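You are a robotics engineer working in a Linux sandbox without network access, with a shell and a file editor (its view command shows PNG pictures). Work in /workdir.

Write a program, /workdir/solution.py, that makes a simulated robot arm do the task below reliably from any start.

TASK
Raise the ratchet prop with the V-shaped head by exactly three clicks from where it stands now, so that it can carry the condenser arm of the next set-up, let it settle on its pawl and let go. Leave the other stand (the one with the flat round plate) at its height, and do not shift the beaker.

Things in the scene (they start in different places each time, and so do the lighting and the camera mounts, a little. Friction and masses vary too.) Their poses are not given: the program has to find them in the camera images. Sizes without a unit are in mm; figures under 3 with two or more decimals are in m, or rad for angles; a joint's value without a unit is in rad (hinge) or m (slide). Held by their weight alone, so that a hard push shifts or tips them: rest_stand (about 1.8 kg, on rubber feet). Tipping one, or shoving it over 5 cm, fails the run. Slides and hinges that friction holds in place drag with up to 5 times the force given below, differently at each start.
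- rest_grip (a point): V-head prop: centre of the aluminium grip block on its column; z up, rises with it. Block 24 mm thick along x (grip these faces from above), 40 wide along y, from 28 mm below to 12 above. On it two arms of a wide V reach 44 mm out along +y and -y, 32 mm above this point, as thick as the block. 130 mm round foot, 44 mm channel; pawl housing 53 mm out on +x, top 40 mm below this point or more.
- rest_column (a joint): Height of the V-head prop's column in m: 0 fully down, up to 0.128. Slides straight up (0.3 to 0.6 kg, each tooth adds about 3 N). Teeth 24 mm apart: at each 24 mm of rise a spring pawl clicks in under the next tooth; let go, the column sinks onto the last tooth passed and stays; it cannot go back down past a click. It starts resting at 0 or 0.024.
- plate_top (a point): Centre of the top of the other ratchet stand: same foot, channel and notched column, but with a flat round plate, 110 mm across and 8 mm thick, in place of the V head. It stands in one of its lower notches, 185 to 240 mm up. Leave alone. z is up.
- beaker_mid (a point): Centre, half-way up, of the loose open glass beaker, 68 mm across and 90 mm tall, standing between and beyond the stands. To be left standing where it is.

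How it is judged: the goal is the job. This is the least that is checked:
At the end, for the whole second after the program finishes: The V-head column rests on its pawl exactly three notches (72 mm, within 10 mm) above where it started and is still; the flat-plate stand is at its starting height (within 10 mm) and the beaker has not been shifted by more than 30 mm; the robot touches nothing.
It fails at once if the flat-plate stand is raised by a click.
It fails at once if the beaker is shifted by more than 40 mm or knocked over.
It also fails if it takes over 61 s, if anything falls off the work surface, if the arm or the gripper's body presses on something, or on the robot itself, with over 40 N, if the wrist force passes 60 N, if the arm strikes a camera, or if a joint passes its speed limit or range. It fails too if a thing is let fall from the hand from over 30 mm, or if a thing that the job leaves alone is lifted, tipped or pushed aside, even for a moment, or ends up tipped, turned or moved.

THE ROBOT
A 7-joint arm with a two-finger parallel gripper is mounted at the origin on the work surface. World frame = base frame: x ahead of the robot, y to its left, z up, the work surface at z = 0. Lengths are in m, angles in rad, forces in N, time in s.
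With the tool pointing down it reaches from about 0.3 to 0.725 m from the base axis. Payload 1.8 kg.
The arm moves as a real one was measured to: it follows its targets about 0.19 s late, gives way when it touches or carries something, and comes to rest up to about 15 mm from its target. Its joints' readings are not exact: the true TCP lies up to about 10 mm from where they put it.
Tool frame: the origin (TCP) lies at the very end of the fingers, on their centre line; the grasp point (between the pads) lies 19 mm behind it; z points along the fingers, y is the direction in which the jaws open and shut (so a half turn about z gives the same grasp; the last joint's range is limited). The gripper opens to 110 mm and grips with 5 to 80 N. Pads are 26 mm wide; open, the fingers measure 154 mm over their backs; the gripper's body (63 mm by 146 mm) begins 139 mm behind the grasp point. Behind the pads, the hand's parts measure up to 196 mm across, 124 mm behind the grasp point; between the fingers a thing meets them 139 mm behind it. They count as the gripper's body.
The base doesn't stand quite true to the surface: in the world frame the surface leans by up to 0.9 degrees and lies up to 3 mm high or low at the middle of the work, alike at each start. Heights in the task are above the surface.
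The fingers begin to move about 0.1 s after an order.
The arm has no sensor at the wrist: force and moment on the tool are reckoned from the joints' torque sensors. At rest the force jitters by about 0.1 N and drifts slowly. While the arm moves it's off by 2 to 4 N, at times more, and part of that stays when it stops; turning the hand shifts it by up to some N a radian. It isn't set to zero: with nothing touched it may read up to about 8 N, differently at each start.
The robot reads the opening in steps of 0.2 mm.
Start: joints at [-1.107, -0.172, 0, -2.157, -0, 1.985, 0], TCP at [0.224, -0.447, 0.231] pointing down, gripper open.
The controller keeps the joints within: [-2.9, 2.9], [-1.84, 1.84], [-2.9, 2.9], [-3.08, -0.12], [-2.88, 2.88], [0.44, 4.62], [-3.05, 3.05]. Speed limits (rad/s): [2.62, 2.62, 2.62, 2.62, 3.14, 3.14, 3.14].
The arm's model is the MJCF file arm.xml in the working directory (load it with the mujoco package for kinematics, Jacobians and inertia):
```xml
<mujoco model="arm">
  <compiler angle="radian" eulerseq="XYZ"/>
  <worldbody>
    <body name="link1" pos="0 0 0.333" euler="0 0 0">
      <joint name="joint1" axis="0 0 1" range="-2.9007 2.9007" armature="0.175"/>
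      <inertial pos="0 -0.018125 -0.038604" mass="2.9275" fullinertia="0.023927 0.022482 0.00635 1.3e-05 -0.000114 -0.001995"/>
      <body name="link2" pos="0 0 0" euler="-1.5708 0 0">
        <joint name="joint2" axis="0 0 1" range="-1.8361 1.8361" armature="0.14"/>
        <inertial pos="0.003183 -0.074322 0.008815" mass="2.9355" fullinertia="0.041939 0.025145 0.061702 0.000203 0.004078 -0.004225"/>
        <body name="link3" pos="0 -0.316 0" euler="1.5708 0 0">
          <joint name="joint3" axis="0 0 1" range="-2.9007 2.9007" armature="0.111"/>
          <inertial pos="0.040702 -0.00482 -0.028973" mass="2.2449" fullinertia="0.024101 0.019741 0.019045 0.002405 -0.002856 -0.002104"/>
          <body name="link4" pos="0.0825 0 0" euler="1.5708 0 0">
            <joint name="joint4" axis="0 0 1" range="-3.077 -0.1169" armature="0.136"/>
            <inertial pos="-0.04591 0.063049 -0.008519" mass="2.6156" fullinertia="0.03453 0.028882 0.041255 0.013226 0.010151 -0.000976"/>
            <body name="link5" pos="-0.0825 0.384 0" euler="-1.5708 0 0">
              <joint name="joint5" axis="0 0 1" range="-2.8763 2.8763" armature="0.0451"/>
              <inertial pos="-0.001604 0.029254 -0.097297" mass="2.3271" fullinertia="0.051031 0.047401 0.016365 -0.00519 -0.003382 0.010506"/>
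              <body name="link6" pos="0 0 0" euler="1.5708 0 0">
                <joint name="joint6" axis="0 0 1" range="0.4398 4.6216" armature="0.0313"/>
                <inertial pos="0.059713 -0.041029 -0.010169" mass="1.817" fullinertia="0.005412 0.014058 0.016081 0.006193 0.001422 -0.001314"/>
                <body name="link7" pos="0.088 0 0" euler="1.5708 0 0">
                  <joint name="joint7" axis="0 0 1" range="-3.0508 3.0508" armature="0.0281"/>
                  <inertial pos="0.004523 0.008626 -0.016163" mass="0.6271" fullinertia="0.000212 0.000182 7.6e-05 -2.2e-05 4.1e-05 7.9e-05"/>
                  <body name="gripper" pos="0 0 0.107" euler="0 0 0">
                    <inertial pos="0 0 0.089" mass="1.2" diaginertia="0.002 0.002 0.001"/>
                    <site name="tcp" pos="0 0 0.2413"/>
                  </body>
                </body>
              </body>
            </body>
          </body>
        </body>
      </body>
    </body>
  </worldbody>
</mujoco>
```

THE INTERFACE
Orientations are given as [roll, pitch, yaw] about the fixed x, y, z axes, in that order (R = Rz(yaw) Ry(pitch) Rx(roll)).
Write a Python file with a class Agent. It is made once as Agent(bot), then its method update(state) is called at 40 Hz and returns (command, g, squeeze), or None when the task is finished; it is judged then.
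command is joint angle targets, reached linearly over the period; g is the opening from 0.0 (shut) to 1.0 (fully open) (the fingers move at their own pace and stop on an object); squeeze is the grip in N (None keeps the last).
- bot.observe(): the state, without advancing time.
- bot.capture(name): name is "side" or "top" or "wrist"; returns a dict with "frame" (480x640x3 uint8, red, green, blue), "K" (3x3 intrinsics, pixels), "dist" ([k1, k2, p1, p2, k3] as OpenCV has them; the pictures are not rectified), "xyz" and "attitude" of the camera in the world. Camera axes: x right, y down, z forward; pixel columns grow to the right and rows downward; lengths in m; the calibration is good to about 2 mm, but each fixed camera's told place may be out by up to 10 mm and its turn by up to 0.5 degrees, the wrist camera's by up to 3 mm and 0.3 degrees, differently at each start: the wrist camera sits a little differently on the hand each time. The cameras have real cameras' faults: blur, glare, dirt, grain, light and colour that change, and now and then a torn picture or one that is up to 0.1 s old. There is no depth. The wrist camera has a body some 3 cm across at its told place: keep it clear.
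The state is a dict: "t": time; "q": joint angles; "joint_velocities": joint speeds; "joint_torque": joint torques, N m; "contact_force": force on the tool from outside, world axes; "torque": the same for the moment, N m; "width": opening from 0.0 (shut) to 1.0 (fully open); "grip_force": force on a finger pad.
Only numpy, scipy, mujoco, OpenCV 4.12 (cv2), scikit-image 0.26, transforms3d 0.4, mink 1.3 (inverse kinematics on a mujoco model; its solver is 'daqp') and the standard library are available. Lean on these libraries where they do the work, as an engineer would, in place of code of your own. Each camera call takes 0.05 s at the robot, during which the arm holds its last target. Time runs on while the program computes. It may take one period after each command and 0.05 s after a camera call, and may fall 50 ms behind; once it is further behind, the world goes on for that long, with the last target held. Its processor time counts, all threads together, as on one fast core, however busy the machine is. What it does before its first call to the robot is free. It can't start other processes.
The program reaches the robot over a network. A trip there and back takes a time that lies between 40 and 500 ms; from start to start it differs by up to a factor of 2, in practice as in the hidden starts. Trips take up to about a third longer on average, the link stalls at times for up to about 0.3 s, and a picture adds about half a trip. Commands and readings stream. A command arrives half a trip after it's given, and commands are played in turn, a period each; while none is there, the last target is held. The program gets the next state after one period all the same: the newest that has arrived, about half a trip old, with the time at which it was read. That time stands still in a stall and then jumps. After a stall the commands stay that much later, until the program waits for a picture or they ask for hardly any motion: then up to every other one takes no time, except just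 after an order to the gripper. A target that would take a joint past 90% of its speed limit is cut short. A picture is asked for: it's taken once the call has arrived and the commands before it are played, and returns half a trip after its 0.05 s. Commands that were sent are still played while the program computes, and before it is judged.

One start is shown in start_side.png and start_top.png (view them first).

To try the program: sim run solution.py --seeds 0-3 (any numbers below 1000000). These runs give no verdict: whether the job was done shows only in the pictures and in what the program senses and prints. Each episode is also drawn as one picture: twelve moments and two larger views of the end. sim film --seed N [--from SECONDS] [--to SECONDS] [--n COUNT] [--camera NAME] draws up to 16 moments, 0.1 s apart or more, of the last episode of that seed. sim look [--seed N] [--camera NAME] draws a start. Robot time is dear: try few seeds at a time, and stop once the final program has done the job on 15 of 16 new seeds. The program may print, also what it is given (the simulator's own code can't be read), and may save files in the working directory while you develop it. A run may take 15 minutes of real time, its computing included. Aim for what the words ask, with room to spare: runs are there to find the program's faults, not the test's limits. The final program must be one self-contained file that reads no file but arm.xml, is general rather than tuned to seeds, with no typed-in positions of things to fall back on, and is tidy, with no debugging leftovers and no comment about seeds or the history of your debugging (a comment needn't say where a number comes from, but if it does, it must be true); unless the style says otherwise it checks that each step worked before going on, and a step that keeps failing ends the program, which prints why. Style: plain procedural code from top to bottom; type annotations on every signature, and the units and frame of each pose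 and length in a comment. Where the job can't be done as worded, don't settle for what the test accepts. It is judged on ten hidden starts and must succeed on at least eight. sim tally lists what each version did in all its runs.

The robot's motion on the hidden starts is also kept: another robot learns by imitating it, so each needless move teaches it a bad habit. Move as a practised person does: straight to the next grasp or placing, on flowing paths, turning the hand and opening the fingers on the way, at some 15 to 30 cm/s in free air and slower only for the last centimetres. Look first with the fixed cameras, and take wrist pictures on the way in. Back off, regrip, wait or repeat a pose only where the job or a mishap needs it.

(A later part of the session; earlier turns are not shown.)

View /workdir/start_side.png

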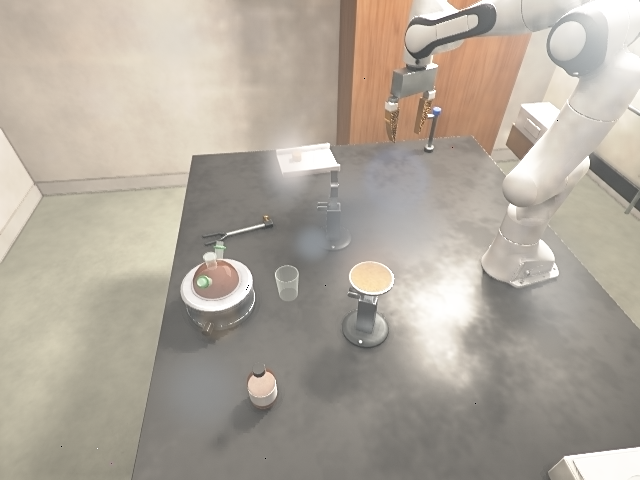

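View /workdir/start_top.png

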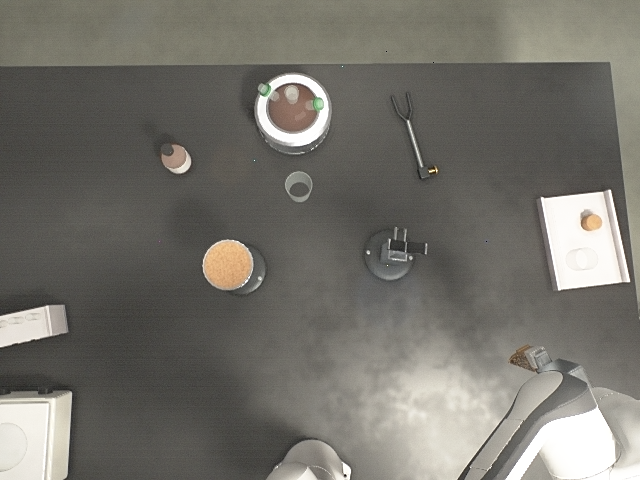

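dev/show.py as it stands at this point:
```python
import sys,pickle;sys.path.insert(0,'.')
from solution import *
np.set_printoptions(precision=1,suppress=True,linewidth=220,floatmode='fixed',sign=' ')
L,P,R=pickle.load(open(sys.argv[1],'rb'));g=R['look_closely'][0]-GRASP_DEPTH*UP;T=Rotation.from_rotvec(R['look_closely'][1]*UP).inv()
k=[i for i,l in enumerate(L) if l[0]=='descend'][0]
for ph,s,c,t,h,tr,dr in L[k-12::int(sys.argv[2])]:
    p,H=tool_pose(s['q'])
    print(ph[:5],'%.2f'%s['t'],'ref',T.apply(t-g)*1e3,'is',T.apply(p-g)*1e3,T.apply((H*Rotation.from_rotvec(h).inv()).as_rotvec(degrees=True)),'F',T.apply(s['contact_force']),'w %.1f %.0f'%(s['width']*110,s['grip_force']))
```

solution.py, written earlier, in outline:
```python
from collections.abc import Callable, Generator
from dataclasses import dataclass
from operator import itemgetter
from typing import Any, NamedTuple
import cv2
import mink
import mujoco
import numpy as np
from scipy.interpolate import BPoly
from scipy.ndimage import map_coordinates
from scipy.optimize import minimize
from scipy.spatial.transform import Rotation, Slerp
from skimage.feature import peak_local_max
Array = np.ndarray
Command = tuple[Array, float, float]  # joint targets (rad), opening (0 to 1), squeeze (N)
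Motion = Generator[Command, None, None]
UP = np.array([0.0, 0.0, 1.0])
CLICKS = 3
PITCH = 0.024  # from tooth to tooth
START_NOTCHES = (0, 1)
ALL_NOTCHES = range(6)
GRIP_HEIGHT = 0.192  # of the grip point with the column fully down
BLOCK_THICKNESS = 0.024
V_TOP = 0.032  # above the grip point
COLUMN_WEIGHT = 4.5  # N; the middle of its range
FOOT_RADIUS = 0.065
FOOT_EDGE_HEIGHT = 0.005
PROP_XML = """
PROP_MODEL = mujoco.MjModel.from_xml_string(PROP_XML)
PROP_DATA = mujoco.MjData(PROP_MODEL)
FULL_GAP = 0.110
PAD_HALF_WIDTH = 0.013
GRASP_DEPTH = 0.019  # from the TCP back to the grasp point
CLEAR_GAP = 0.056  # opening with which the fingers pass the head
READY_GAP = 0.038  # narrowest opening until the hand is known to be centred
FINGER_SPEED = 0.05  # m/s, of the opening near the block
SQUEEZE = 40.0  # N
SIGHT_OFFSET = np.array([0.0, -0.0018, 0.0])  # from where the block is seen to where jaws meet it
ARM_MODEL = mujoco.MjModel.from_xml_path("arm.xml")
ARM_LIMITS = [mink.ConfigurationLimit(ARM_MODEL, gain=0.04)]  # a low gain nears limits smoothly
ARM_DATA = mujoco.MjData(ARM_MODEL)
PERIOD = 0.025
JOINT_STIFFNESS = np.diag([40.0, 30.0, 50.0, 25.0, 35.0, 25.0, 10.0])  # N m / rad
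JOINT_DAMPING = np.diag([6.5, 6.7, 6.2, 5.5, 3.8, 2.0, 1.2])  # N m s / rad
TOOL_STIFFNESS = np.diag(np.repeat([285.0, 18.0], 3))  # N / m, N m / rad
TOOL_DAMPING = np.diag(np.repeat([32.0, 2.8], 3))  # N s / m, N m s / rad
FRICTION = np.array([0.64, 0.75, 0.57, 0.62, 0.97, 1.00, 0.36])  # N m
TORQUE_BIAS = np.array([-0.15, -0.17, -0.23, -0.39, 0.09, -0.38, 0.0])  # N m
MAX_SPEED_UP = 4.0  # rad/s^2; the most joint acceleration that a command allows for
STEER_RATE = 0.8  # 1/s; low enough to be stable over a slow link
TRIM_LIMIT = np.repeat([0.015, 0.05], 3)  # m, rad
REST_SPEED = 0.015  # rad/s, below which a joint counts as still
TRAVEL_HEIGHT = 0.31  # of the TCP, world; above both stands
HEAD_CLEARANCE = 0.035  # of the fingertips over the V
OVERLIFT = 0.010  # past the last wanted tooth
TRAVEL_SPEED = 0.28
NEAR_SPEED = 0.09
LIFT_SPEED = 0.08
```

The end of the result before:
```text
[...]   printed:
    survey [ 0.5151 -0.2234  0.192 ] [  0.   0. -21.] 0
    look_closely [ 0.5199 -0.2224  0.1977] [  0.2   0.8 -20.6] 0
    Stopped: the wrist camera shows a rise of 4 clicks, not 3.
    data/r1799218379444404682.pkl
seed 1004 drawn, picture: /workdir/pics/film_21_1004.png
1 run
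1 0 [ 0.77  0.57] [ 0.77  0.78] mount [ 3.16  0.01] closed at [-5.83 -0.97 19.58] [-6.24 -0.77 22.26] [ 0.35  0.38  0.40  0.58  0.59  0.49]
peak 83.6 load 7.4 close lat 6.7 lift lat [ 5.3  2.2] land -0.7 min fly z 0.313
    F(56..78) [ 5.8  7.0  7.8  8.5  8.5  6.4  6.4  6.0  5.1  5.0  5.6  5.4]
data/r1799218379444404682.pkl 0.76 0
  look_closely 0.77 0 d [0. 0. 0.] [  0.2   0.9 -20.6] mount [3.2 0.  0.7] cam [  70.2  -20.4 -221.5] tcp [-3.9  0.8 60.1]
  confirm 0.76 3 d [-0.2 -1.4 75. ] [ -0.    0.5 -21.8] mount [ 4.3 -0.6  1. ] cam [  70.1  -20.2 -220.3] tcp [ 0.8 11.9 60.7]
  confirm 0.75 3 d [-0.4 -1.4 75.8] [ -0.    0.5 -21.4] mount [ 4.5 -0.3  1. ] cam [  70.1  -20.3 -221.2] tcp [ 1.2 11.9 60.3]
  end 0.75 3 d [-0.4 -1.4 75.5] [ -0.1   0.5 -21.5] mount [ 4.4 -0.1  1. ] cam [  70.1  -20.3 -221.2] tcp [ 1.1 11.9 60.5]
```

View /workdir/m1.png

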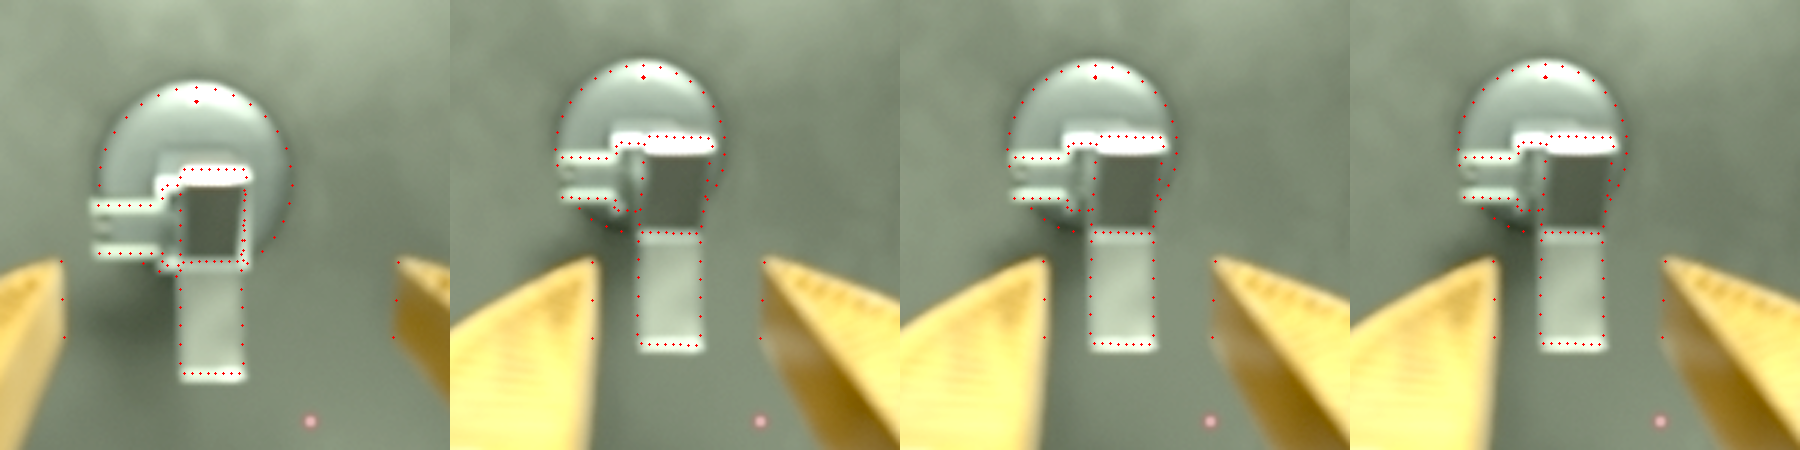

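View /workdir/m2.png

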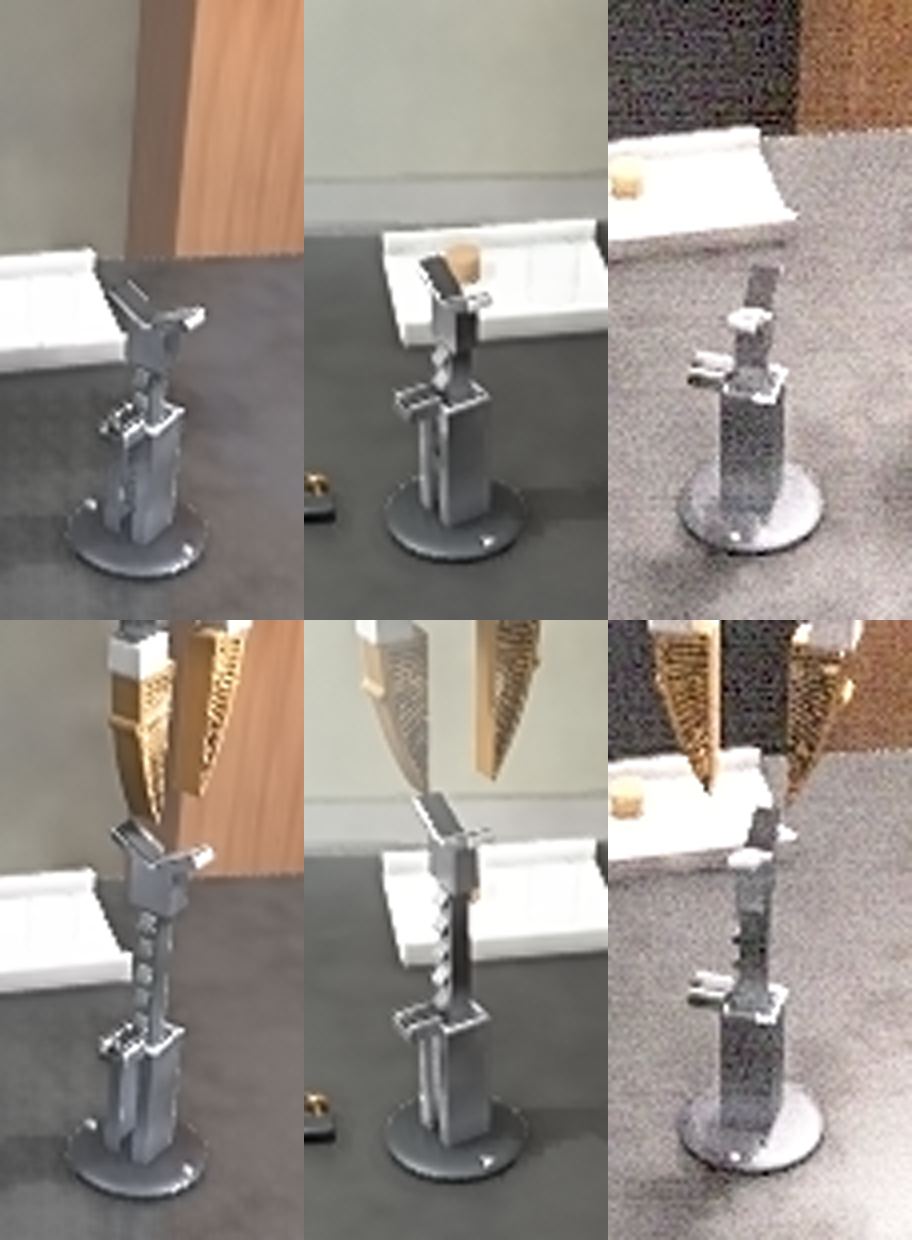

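```bash
cd /workdir; python dev/show.py data/r1799218379444404682.pkl 4; python - <<'E'
import sys,pickle,glob,time
from solution import *
np.set_printoptions(precision=2,suppress=True,linewidth=250)
for f in sorted(glob.glob('data/r*')):
    L,P,R=pickle.load(open(f,'rb'));g,r,n=R['look_closely'];p=Prop(g,Rotation.from_rotvec(r),n);w=make_view(P[-1][2]);t=time.time()
    side=make_view(P[1][2]);u=project(side,(g*[1,1,0])[None])[0].astype(int);A,B=[cv2.cvtColor(x[2]['frame'],7)[u[1]-35:u[1]+25,u[0]-30:u[0]+30].astype('f4') for x in(P[1],P[-3])]
    print(n,np.array([polish(w,slide_prop(w,in_notch(p,k),10)[1])[0] for k in range(6)]),round(time.time()-t,2),'foot',cv2.findTransformECC(A,B,np.eye(2,3,dtype='f4'),0)[1][:,2])
E
```

```text
fly_o 3.57 ref [-4.1 -2.6 80.3] is [-21.5 -21.5 112.8] [-0.1  0.6  5.8] F [ 1.4 -0.6  0.2] w 109.9 0
fly_o 3.69 ref [-4.1 -2.6 80.3] is [-9.4 -4.6 99.5] [-0.1  0.5  2.8] F [-0.3  0.4  0.8] w 109.9 0
fly_o 3.81 ref [-4.1 -2.6 80.3] is [-3.7 -0.9 88.0] [-0.1  0.2  0.9] F [ 0.6 -0.3  1.4] w 109.9 0
desce 3.88 ref [-4.8  0.6 79.1] is [-3.6 -2.0 83.0] [-0.0 -0.2  0.1] F [-0.4 -0.6  1.4] w 109.9 0
desce 4.64 ref [-4.7  0.6 78.3] is [-4.8  0.6 79.1] [-0.0 -0.0 -0.0] F [-0.5 -0.6  3.4] w 109.9 0
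desce 4.77 ref [-4.0  0.5 74.6] is [-4.8  0.6 79.1] [-0.1 -0.1 -0.1] F [-0.4 -0.6  3.4] w 109.9 0
desce 4.87 ref [-2.8  0.4 67.7] is [-4.8  0.6 79.1] [-0.2 -0.2 -0.1] F [-0.4 -0.8  3.3] w 109.9 0
desce 4.88 ref [-1.6  0.2 58.9] is [-4.8  0.6 79.1] [-0.3 -0.4 -0.2] F [-0.4 -0.6  3.4] w 109.9 0
desce 4.98 ref [-0.7  0.1 49.9] is [-4.8  0.6 79.1] [-0.4 -0.5 -0.3] F [-0.4 -0.7  3.3] w 109.9 0
desce 5.12 ref [-0.3  0.1 40.9] is [-4.8  0.6 79.1] [-0.4 -0.5 -0.3] F [-0.4 -0.7  3.4] w 109.9 0
desce 5.28 ref [-0.3  0.1 31.9] is [-5.2  0.3 74.7] [-0.4 -0.3 -0.3] F [-0.9 -0.2  4.8] w 108.7 0
desce 5.36 ref [-0.3  0.1 22.9] is [-4.6 -1.1 68.3] [-0.3 -0.1 -0.3] F [-0.0 -1.2  3.0] w 106.3 0
desce 5.46 ref [-0.3  0.1 14.0] is [-3.2 -3.6 58.2] [-0.1  0.2 -0.3] F [ 0.3 -2.3  2.3] w 101.5 0
desce 5.56 ref [-0.3  0.1  6.3] is [-2.1 -5.6 48.7] [ 0.1  0.3 -0.3] F [ 0.9 -2.4  2.0] w 95.8 0
desce 5.67 ref [-0.3  0.1  1.6] is [-1.5 -6.0 39.6] [ 0.1  0.3 -0.3] F [ 1.1 -2.0  1.8] w 89.1 0
desce 5.76 ref [-0.3  0.1  0.1] is [-1.6 -5.9 32.2] [ 0.1  0.2 -0.3] F [ 0.4 -1.6  2.1] w 83.6 0
desce 5.86 ref [-0.3  0.1  0.0] is [-1.8 -5.8 23.8] [ 0.2  0.2 -0.3] F [ 1.3 -0.4  3.5] w 77.4 0
desce 5.92 ref [-0.3  0.1  0.0] is [-1.8 -5.8 17.9] [ 0.2  0.1 -0.3] F [ 1.1 -1.0  2.6] w 73.3 0
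desce 6.03 ref [-0.3  0.1  0.0] is [-1.8 -5.8  9.1] [ 0.2  0.1 -0.3] F [-0.0 -0.7  1.9] w 67.1 0
desce 6.08 ref [-0.3  0.1  0.0] is [-1.8 -5.7  5.3] [ 0.2  0.1 -0.3] F [ 0.2 -2.0  2.3] w 64.3 0
desce 6.24 ref [-0.3  0.1  0.0] is [-1.7 -2.9 -0.5] [ 0.1  0.1 -0.0] F [ 0.1 -1.9  2.0] w 57.6 0
grip 6.32 ref [-0.3  0.1  0.0] is [-1.3 -1.0 -0.5] [ 0.1  0.0  0.1] F [ 0.5 -2.0  1.8] w 56.4 0
grip 6.40 ref [-0.3  0.1  0.0] is [-1.1  0.9 -0.5] [ 0.1  0.0  0.2] F [ 0.6 -1.4  1.2] w 55.2 0
grip 6.56 ref [-0.3  0.1  0.0] is [-1.0  3.5 -0.5] [ 0.1  0.0  0.2] F [ 0.9 -1.5  1.4] w 48.0 0
grip 6.67 ref [-0.3  0.1  0.0] is [-1.0  4.6 -0.5] [ 0.1  0.0  0.2] F [ 1.0 -1.9  1.3] w 42.3 0
grip 6.75 ref [-0.3  0.1  0.0] is [-1.0  5.2 -0.5] [ 0.1  0.0  0.2] F [ 0.6 -1.8  1.2] w 39.2 0
grip 6.84 ref [-0.3  0.1  0.0] is [-1.0  5.7 -0.5] [ 0.1  0.0  0.2] F [ 0.7 -1.3  1.2] w 38.2 0
grip 6.95 ref [-0.3  0.1  0.0] is [-1.0  5.8 -0.5] [ 0.1  0.0  0.2] F [ 0.8 -1.4  1.4] w 34.2 0
grip 7.07 ref [-0.3  0.1  0.0] is [-1.0  5.9 -0.5] [ 0.1  0.0  0.2] F [ 0.7 -1.5  1.3] w 28.4 0
grip 7.17 ref [-0.3  0.1  0.0] is [-1.1  6.0 -0.7] [ 0.1  0.1  0.2] F [-5.8 -1.3  8.4] w 23.7 5
lift_ 7.24 ref [-1.2  6.0 -0.3] is [-1.2  6.0 -0.6] [-0.0 -0.0 -0.0] F [-4.5 -1.4  5.5] w 22.0 40
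lift_ 7.33 ref [-1.2  6.0  2.7] is [-1.2  6.0 -0.6] [-0.0 -0.0 -0.0] F [-4.6 -1.3  5.7] w 22.0 40
lift_ 7.42 ref [-1.2  6.0  9.4] is [-1.2  6.0 -0.6] [-0.0 -0.0 -0.0] F [-4.7 -1.3  5.8] w 22.0 40
lift_ 7.56 ref [-1.2  6.0 17.4] is [-1.2  6.0 -0.6] [-0.0 -0.0 -0.0] F [-4.7 -1.3  5.8] w 22.0 40
lift_ 7.66 ref [-1.2  6.0 25.4] is [-1.2  6.0 -0.6] [-0.0 -0.0 -0.0] F [-4.6 -1.3  5.7] w 22.0 40
lift_ 7.75 ref [-1.2  6.0 33.4] is [-1.2  6.0 -0.6] [-0.0  0.0 -0.0] F [-4.5 -1.3  5.6] w 22.0 40
lift_ 7.85 ref [-1.2  6.0 41.4] is [-2.0  6.0 -0.4] [ 0.0  0.1 -0.0] F [-0.5 -2.1 -4.1] w 22.0 40
lift_ 7.96 ref [-1.2  6.0 49.4] is [-2.0  6.0  2.6] [-0.0  0.2 -0.0] F [ 0.5 -2.2 -5.0] w 22.0 40
lift_ 8.04 ref [-1.2  6.0 57.4] is [-2.0  5.9  8.2] [-0.0  0.3 -0.0] F [ 0.9 -2.0 -6.0] w 22.2 40
lift_ 8.13 ref [-1.2  6.0 65.4] is [-2.0  5.9 14.4] [-0.0  0.4 -0.0] F [ 0.6 -1.1 -7.4] w 22.2 40
lift_ 8.22 ref [-1.2  6.0 73.3] is [-1.8  5.8 20.3] [-0.0  0.5 -0.1] F [-0.1 -1.4 -6.0] w 22.2 40
lift_ 8.32 ref [-1.2  6.0 79.2] is [-1.8  5.7 29.7] [-0.0  0.5 -0.1] F [-0.7 -1.1 -5.8] w 22.2 40
lift_ 8.43 ref [-1.2  6.0 81.3] is [-1.9  5.6 40.0] [-0.1  0.4 -0.1] F [-0.4 -1.2 -7.5] w 22.2 40
lift_ 8.53 ref [-1.2  6.0 81.4] is [-1.9  5.6 49.9] [-0.1  0.3 -0.1] F [ 1.1 -1.8 -5.2] w 22.2 40
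lift_ 8.65 ref [-1.2  6.0 81.4] is [-1.9  5.5 61.2] [-0.1  0.2 -0.1] F [ 1.8 -2.0 -7.3] w 22.0 40
lift_ 8.75 ref [-1.2  6.0 81.4] is [-1.9  5.5 69.5] [-0.1  0.1 -0.1] F [ 1.1 -2.8 -4.7] w 22.0 40
seat_ 8.86 ref [-1.2  6.0 81.3] is [-1.8  5.4 78.9] [-0.1  0.1 -0.1] F [-0.2 -4.0 -3.6] w 22.0 40
seat_ 8.93 ref [-1.2  6.0 80.5] is [-1.8  5.4 82.3] [-0.1 -0.0 -0.1] F [-0.0 -4.1 -4.9] w 22.0 40
seat_ 9.03 ref [-1.2  6.0 78.6] is [-1.8  5.4 82.9] [-0.1 -0.0 -0.1] F [ 0.1 -3.8 -4.4] w 22.0 40
seat_ 9.14 ref [-1.2  6.0 76.4] is [-1.8  5.4 82.9] [-0.1 -0.0 -0.1] F [ 0.3 -3.7 -5.5] w 22.0 40
seat_ 9.23 ref [-1.2  6.0 74.2] is [-1.8  5.4 82.9] [-0.1 -0.0 -0.1] F [ 0.2 -3.7 -5.4] w 22.0 40
seat_ 9.34 ref [-1.2  6.0 72.0] is [-1.8  5.4 82.9] [-0.1 -0.0 -0.1] F [ 0.2 -3.8 -5.3] w 22.0 40
seat_ 9.44 ref [-1.2  6.0 70.2] is [-1.8  5.3 82.9] [-0.1 -0.0 -0.1] F [ 0.2 -3.5 -5.2] w 22.0 40
seat_ 9.56 ref [-1.2  6.0 69.4] is [-1.9  5.3 82.3] [-0.1 -0.0 -0.1] F [-0.3 -2.7 -0.9] w 22.0 40
seat_ 9.66 ref [-1.2  6.0 69.4] is [-1.9  5.2 80.1] [-0.1 -0.1 -0.1] F [ 0.3 -2.3 -0.4] w 22.0 40
seat_ 9.76 ref [-1.2  6.0 69.4] is [-1.9  5.2 77.2] [-0.1 -0.1 -0.1] F [ 0.5 -1.8  0.0] w 22.0 40
seat_ 9.82 ref [-1.2  6.0 69.4] is [-1.9  5.2 75.4] [-0.1 -0.1 -0.1] F [ 1.0 -1.4  0.4] w 22.0 40
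let_g 9.97 ref [-1.2  6.0 69.4] is [-1.8  5.2 70.9] [-0.1 -0.1 -0.1] F [-0.7 -0.9  5.9] w 22.0 40
let_g 10.05 ref [-1.2  6.0 69.4] is [-1.8  5.2 71.0] [-0.1 -0.1 -0.1] F [-0.8 -1.0  5.9] w 22.0 40
let_g 10.13 ref [-1.2  6.0 69.4] is [-1.8  5.2 71.0] [ 0.0 -0.1 -0.2] F [-0.8 -0.9  5.6] w 22.0 40
let_g 10.26 ref [-1.2  6.0 69.4] is [-1.8  5.2 71.0] [ 0.1 -0.1 -0.2] F [-0.6 -0.8  5.5] w 22.0 40
let_g 10.34 ref [-1.2  6.0 69.4] is [-1.8  5.2 71.0] [ 0.2 -0.1 -0.2] F [-0.4 -0.8  5.5] w 22.0 40
let_g 10.44 ref [-1.2  6.0 69.4] is [-1.8  5.2 71.0] [ 0.2 -0.1 -0.2] F [-0.5 -0.6  5.6] w 22.0 40
let_g 10.52 ref [-1.2  6.0 69.4] is [-1.8  5.3 71.0] [ 0.2 -0.1 -0.1] F [ 0.2 -1.1  4.1] w 24.1 0
let_g 10.62 ref [-1.2  6.0 71.8] is [-1.9  4.6 70.4] [ 0.2 -0.0 -0.1] F [ 1.7 -1.2  2.7] w 28.7 0
let_g 10.74 ref [-1.2  6.0 81.2] is [-1.9  3.4 69.3] [ 0.2  0.0 -0.1] F [ 1.7 -1.2  2.8] w 34.9 0
let_g 10.86 ref [-1.2  6.0 95.6] is [-1.8  3.0 68.7] [ 0.2  0.1 -0.1] F [ 1.9 -1.2  2.9] w 40.6 0
let_g 10.97 ref [ -1.2   6.0 110.6] is [-1.8  3.0 68.6] [ 0.2  0.1 -0.1] F [ 2.0 -1.3  3.0] w 46.1 0
let_g 11.06 ref [ -1.2   6.0 125.6] is [-1.8  3.0 68.6] [ 0.2  0.1 -0.1] F [ 1.9 -1.1  3.0] w 50.4 0
let_g 11.16 ref [ -1.2   6.0 140.4] is [-0.5  3.0 70.8] [ 0.2 -0.1 -0.1] F [ 2.2 -1.3  0.4] w 52.1 0
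let_g 11.20 ref [ -1.2   6.0 151.4] is [  0.0   3.0  74.3] [ 0.2 -0.1 -0.1] F [ 0.6 -2.4  0.6] w 52.3 0
let_g 11.30 ref [ -1.2   6.0 155.2] is [  0.7   3.6  90.1] [ 0.2 -0.2 -0.0] F [ 0.1 -1.7  1.8] w 54.0 0
let_g 11.47 ref [ -1.2   6.0 155.4] is [   1.0    6.9  119.9] [ 0.2 -0.4  0.2] F [ 0.8 -0.7  1.4] w 55.9 0
let_g 11.57 ref [ -1.2   6.0 155.4] is [   0.6    9.0  136.1] [ 0.2 -0.4  0.2] F [ 1.6 -1.1  2.2] w 55.9 0
let_g 11.65 ref [ -1.2   6.0 155.4] is [ -0.2   9.8 146.6] [ 0.1 -0.4  0.3] F [ 1.5 -2.4  2.9] w 55.9 0
0 [0.43 0.49 0.52 0.78 0.63 0.47] 0.16 foot [0.09 0.14]
1 [0.43 0.51 0.52 0.52 0.76 0.48] 0.15 foot [ 0.02 -0.06]
0 [0.47 0.52 0.56 0.78 0.77 0.5 ] 0.12 foot [-0.02 -0.03]
0 [0.43 0.48 0.48 0.74 0.57 0.42] 0.14 foot [-0.14  0.03]
1 [0.47 0.51 0.52 0.56 0.79 0.56] 0.15 foot [-0.01  0.01]
1 [0.37 0.38 0.45 0.46 0.72 0.59] 0.13 foot [ 0.04 -0.02]
1 [0.42 0.49 0.53 0.56 0.8  0.58] 0.14 foot [-0.25  0.12]
1 [0.42 0.51 0.54 0.59 0.74 0.5 ] 0.13 foot [ 0.02 -0.1 ]
1 [0.43 0.45 0.53 0.63 0.74 0.53] 0.12 foot [ 0.07 -0.07]
1 [0.4  0.47 0.59 0.66 0.77 0.75] 0.15 foot [ 0.   -0.04]
0 [0.37 0.41 0.43 0.75 0.63 0.55] 0.11 foot [-0.16 -0.13]
```

```bash
cd /workdir; python - <<'E'
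import sys,pickle,glob,time
from solution import *
np.set_printoptions(precision=1,suppress=True,linewidth=250,floatmode='fixed',sign=' ')
L,P,R=pickle.load(open('data/r1799218379444404682.pkl','rb'));D=[l for l in L if l[0] in('descend','grip')];q0=D[2][1]['q'];j=[0,2,4,6]
print([ (l[6][j],(l[2][0]-q0)[j]*1e3) for l in L if l[0]=='fly_over'][-1],q0)
for ph,s,c,t,h,tr,dr in D[::3]: print(ph[:4],'%.2f'%s['t'],'q',(s['q']-q0)[j]*1e3,'cmd',(c[0]-q0)[j]*1e3,'drag',dr[j],'trim',tr*1e3)
for f in sorted(glob.glob('data/r*'))[2:]:
    L,P,R=pickle.load(open(f,'rb'));l=[l for l in L if l[0]=='grip' and l[1]['width']>.27][-1];t,h=tool_pose(l[1]['q']);print(h.inv().apply(t-l[3])*1e3,l[6],l[5]*1e3)
E
```

```text
(array([ 1.0, -0.0, -1.0,  1.0]), array([ 11.3,  -7.4, -16.6,  18.6])) [-0.4  0.0  0.0 -1.9 -0.0  1.9  1.5]
desc 3.88 q [-5.2  0.8  0.0 -6.0] cmd [  9.1  -5.4 -14.4  17.9] drag [-0.0 -1.0 -1.0  1.0] trim [ 0.0  0.0  0.0  0.0  0.0  0.0]
desc 4.58 q [-0.0  0.0  0.0  0.0] cmd [  6.8  -5.7 -10.8  12.2] drag [-0.1 -1.0 -0.9  0.8] trim [ 0.0  0.0  0.0  0.0  0.0  0.0]
desc 4.69 q [-0.0 -0.0  0.0  0.0] cmd [-0.7 -6.7  2.3 -8.2] drag [-0.4 -1.0 -0.3 -0.1] trim [-0.0  0.0  0.0  0.0  0.0  0.0]
desc 4.79 q [-0.0  0.0  0.0  0.0] cmd [-12.4  -7.8  25.0 -35.2] drag [-1.0 -1.0  0.7 -1.0] trim [-0.0  0.0  0.0  0.0  0.0  0.0]
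desc 4.87 q [-0.0 -0.0  0.0  0.0] cmd [-14.3  -8.4  31.7 -40.5] drag [-1.0 -1.0  1.0 -1.0] trim [-0.0  0.0  0.0  0.0  0.0  0.0]
desc 4.88 q [ 0.0  0.0  0.0  0.0] cmd [-14.5  -8.1  32.8 -42.3] drag [-1.0 -1.0  1.0 -1.0] trim [-0.0  0.0  0.0  0.0  0.0  0.0]
desc 4.93 q [ 0.0  0.0  0.0  0.0] cmd [-14.4  -7.9  33.3 -43.1] drag [-1.0 -1.0  1.0 -1.0] trim [-0.0  0.0  0.0  0.0  0.0  0.0]
desc 5.01 q [-0.0  0.0 -0.0  0.0] cmd [-14.2  -7.9  33.4 -43.3] drag [-1.0 -1.0  1.0 -1.0] trim [-0.0  0.0  0.0  0.0  0.0  0.0]
desc 5.12 q [ 0.0  0.0  0.0  0.0] cmd [-13.7  -7.9  32.9 -42.6] drag [-1.0 -1.0  1.0 -1.0] trim [-0.0  0.0  0.0  0.0  0.0  0.0]
desc 5.25 q [-0.0 -0.2  0.0  0.0] cmd [-14.3  -8.3  33.7 -43.7] drag [-1.0 -1.0  1.0 -1.0] trim [ 0.0 -0.0  0.0 -0.0 -0.1  0.0]
desc 5.31 q [-0.3 -1.0  0.0 -0.6] cmd [-13.8  -8.3  33.8 -43.9] drag [-1.0 -1.0  1.0 -1.0] trim [ 0.1 -0.0  0.0  0.0 -0.3  0.1]
desc 5.38 q [-2.9 -2.4  2.6 -5.4] cmd [-11.7  -8.8  33.3 -43.2] drag [-0.9 -1.0  1.0 -1.0] trim [ 0.2  0.0  0.0 -0.0 -0.6  0.3]
desc 5.46 q [ -6.4  -4.0   5.8 -11.6] cmd [ -7.4 -10.7  32.2 -40.9] drag [-0.5 -1.0  1.0 -0.9] trim [ 0.4  0.2  0.0 -0.1 -0.9  0.5]
desc 5.53 q [ -9.2  -5.1   7.9 -16.4] cmd [ -0.8 -13.3  29.6 -34.8] drag [ 0.1 -1.0  0.9 -0.7] trim [ 0.6  0.4  0.0 -0.3 -1.1  0.8]
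desc 5.62 q [-10.7  -5.5   9.2 -19.2] cmd [  7.0 -16.4  25.5 -25.8] drag [ 0.7 -1.0  0.8 -0.3] trim [ 0.8  0.7  0.0 -0.5 -1.4  1.2]
desc 5.69 q [-10.9  -5.5   9.8 -19.7] cmd [ 11.1 -16.9  21.3 -16.7] drag [ 1.0 -1.0  0.7  0.1] trim [ 1.0  1.0  0.0 -0.7 -1.6  1.5]
desc 5.76 q [-10.9  -5.5  10.0 -19.8] cmd [ 13.0 -15.9  17.1  -7.8] drag [ 1.0 -1.0  0.6  0.6] trim [ 1.2  1.3  0.0 -1.0 -1.8  1.8]
desc 5.83 q [-10.9  -5.5  10.4 -19.9] cmd [ 14.9 -14.8  12.6   0.9] drag [ 1.0 -1.0  0.4  1.0] trim [ 1.4  1.6  0.0 -1.2 -1.9  2.1]
desc 5.88 q [-10.9  -5.5  10.5 -20.0] cmd [ 16.1 -14.3   9.4   2.9] drag [ 1.0 -1.0  0.2  1.0] trim [ 1.6  1.9  0.0 -1.4 -2.0  2.5]
desc 5.95 q [-10.9  -5.5  10.6 -20.2] cmd [ 17.3 -13.8   6.2   4.9] drag [ 1.0 -1.0  0.0  1.0] trim [ 1.8  2.2  0.0 -1.6 -2.1  2.8]
desc 6.03 q [-10.9  -5.5  10.5 -20.2] cmd [ 18.5 -13.3   3.0   6.9] drag [ 1.0 -1.0 -0.1  1.0] trim [ 2.0  2.5  0.0 -1.8 -2.2  3.1]
desc 6.05 q [-10.8  -5.5  10.6 -20.2] cmd [ 19.7 -12.9  -0.1   8.9] drag [ 1.0 -1.0 -0.3  1.0] trim [ 2.2  2.8  0.0 -2.0 -2.2  3.5]
desc 6.12 q [-10.0  -5.5  10.5 -20.2] cmd [ 20.6 -12.4  -3.0  10.7] drag [ 1.0 -1.0 -0.5  1.0] trim [ 2.4  3.1  0.0 -2.2 -2.3  3.8]
desc 6.27 q [ -4.6  -5.5  10.5 -20.2] cmd [ 20.6 -12.0  -5.8  12.3] drag [ 1.0 -1.0 -0.6  1.0] trim [ 2.6  3.3  0.0 -2.4 -2.3  3.9]
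grip 6.32 q [ -2.3  -5.5  10.5 -19.8] cmd [ 20.5 -11.8  -5.8  12.1] drag [ 1.0 -1.0 -0.6  1.0] trim [ 2.6  3.3  0.0 -2.4 -2.3  3.9]
grip 6.38 q [  0.2  -5.5  10.6 -17.7] cmd [ 20.5 -11.8  -5.8  12.1] drag [ 1.0 -1.0 -0.6  1.0] trim [ 2.6  3.3  0.0 -2.4 -2.3  3.9]
grip 6.45 q [  2.9  -5.5  10.5 -14.7] cmd [ 20.5 -11.8  -5.8  12.1] drag [ 1.0 -1.0 -0.6  1.0] trim [ 2.6  3.3  0.0 -2.4 -2.3  3.9]
grip 6.58 q [  6.1  -5.5  10.5 -11.7] cmd [ 20.5 -11.8  -5.8  12.1] drag [ 1.0 -1.0 -0.6  1.0] trim [ 2.6  3.3  0.0 -2.4 -2.3  3.9]
grip 6.67 q [  7.6  -5.5  10.6 -10.5] cmd [ 20.5 -11.8  -5.8  12.1] drag [ 1.0 -1.0 -0.6  1.0] trim [ 2.6  3.3  0.0 -2.4 -2.3  3.9]
grip 6.75 q [ 8.7 -5.5 10.5 -9.7] cmd [ 20.5 -11.8  -5.8  12.1] drag [ 1.0 -1.0 -0.6  1.0] trim [ 2.6  3.3  0.0 -2.4 -2.3  3.9]
grip 6.79 q [ 9.2 -5.5 10.5 -9.3] cmd [ 20.5 -11.8  -5.8  12.1] drag [ 1.0 -1.0 -0.6  1.0] trim [ 2.6  3.3  0.0 -2.4 -2.3  3.9]
grip 6.87 q [ 9.7 -5.5 10.5 -8.8] cmd [ 20.5 -11.8  -5.8  12.1] drag [ 1.0 -1.0 -0.6  1.0] trim [ 2.6  3.3  0.0 -2.4 -2.3  3.9]
grip 6.95 q [ 9.9 -5.5 10.5 -8.6] cmd [ 20.5 -11.8  -5.8  12.1] drag [ 1.0 -1.0 -0.6  1.0] trim [ 2.6  3.3  0.0 -2.4 -2.3  3.9]
grip 7.03 q [10.0 -5.5 10.6 -8.5] cmd [ 20.5 -11.8  -5.8  12.1] drag [ 1.0 -1.0 -0.6  1.0] trim [ 2.6  3.3  0.0 -2.4 -2.3  3.9]
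grip 7.12 q [10.1 -5.5 10.5 -8.4] cmd [ 20.5 -11.8  -5.8  12.1] drag [ 1.0 -1.0 -0.6  1.0] trim [ 2.6  3.3  0.0 -2.4 -2.3  3.9]
grip 7.17 q [10.1 -5.5 10.5 -8.3] cmd [ 20.5 -11.8  -5.8  12.1] drag [ 1.0 -1.0 -0.6  1.0] trim [ 2.6  3.3  0.0 -2.4 -2.3  3.9]
[-0.2 -0.0  0.6] [-0.8  1.0  0.2 -0.0 -1.0  0.3  1.0] [ 0.1 -1.7  0.0 -5.0  0.3  1.5]
[-0.2 -0.3  0.1] [-1.0  1.0  0.8 -0.8 -1.0  0.9  1.0] [ 0.4 -0.6  0.0 -1.2 -0.9 -0.2]
[-0.3 -0.4  0.2] [ 0.4  1.0  0.7 -0.8 -1.0  0.9  0.8] [ 0.1 -0.1  0.0 -2.5 -1.4  1.8]
[-0.9 -0.1  1.3] [ 1.0  0.8  0.2 -1.0 -1.0  1.0  1.0] [ 0.7  0.4  0.0 -1.8 -2.6  2.1]
[ 0.1  0.9  0.7] [-1.0  1.0  0.2  0.5 -1.0  0.1 -1.0] [-0.7 -2.2  0.0 -1.6  0.0 -1.1]
[ 0.6 -0.2  1.2] [-0.7  1.0  0.5 -1.0 -1.0  1.0  1.0] [ 0.0 -1.0  0.0 -3.6  1.1  1.1]
[-1.1 -0.1  0.4] [-1.0  1.0  0.2  0.2 -1.0  1.0 -0.1] [-1.1 -2.0  0.0 -1.4  1.3 -0.9]
[-1.0 -0.3 -0.5] [-1.0  1.0 -0.6 -0.6 -1.0  0.8  0.3] [-0.3 -1.3  0.0 -0.7 -0.4 -0.8]
[-5.8  0.7  0.6] [ 1.0  1.0 -1.0 -0.5 -0.6  1.0  1.0] [ 2.6  3.3  0.0 -2.4 -2.3  3.9]
```

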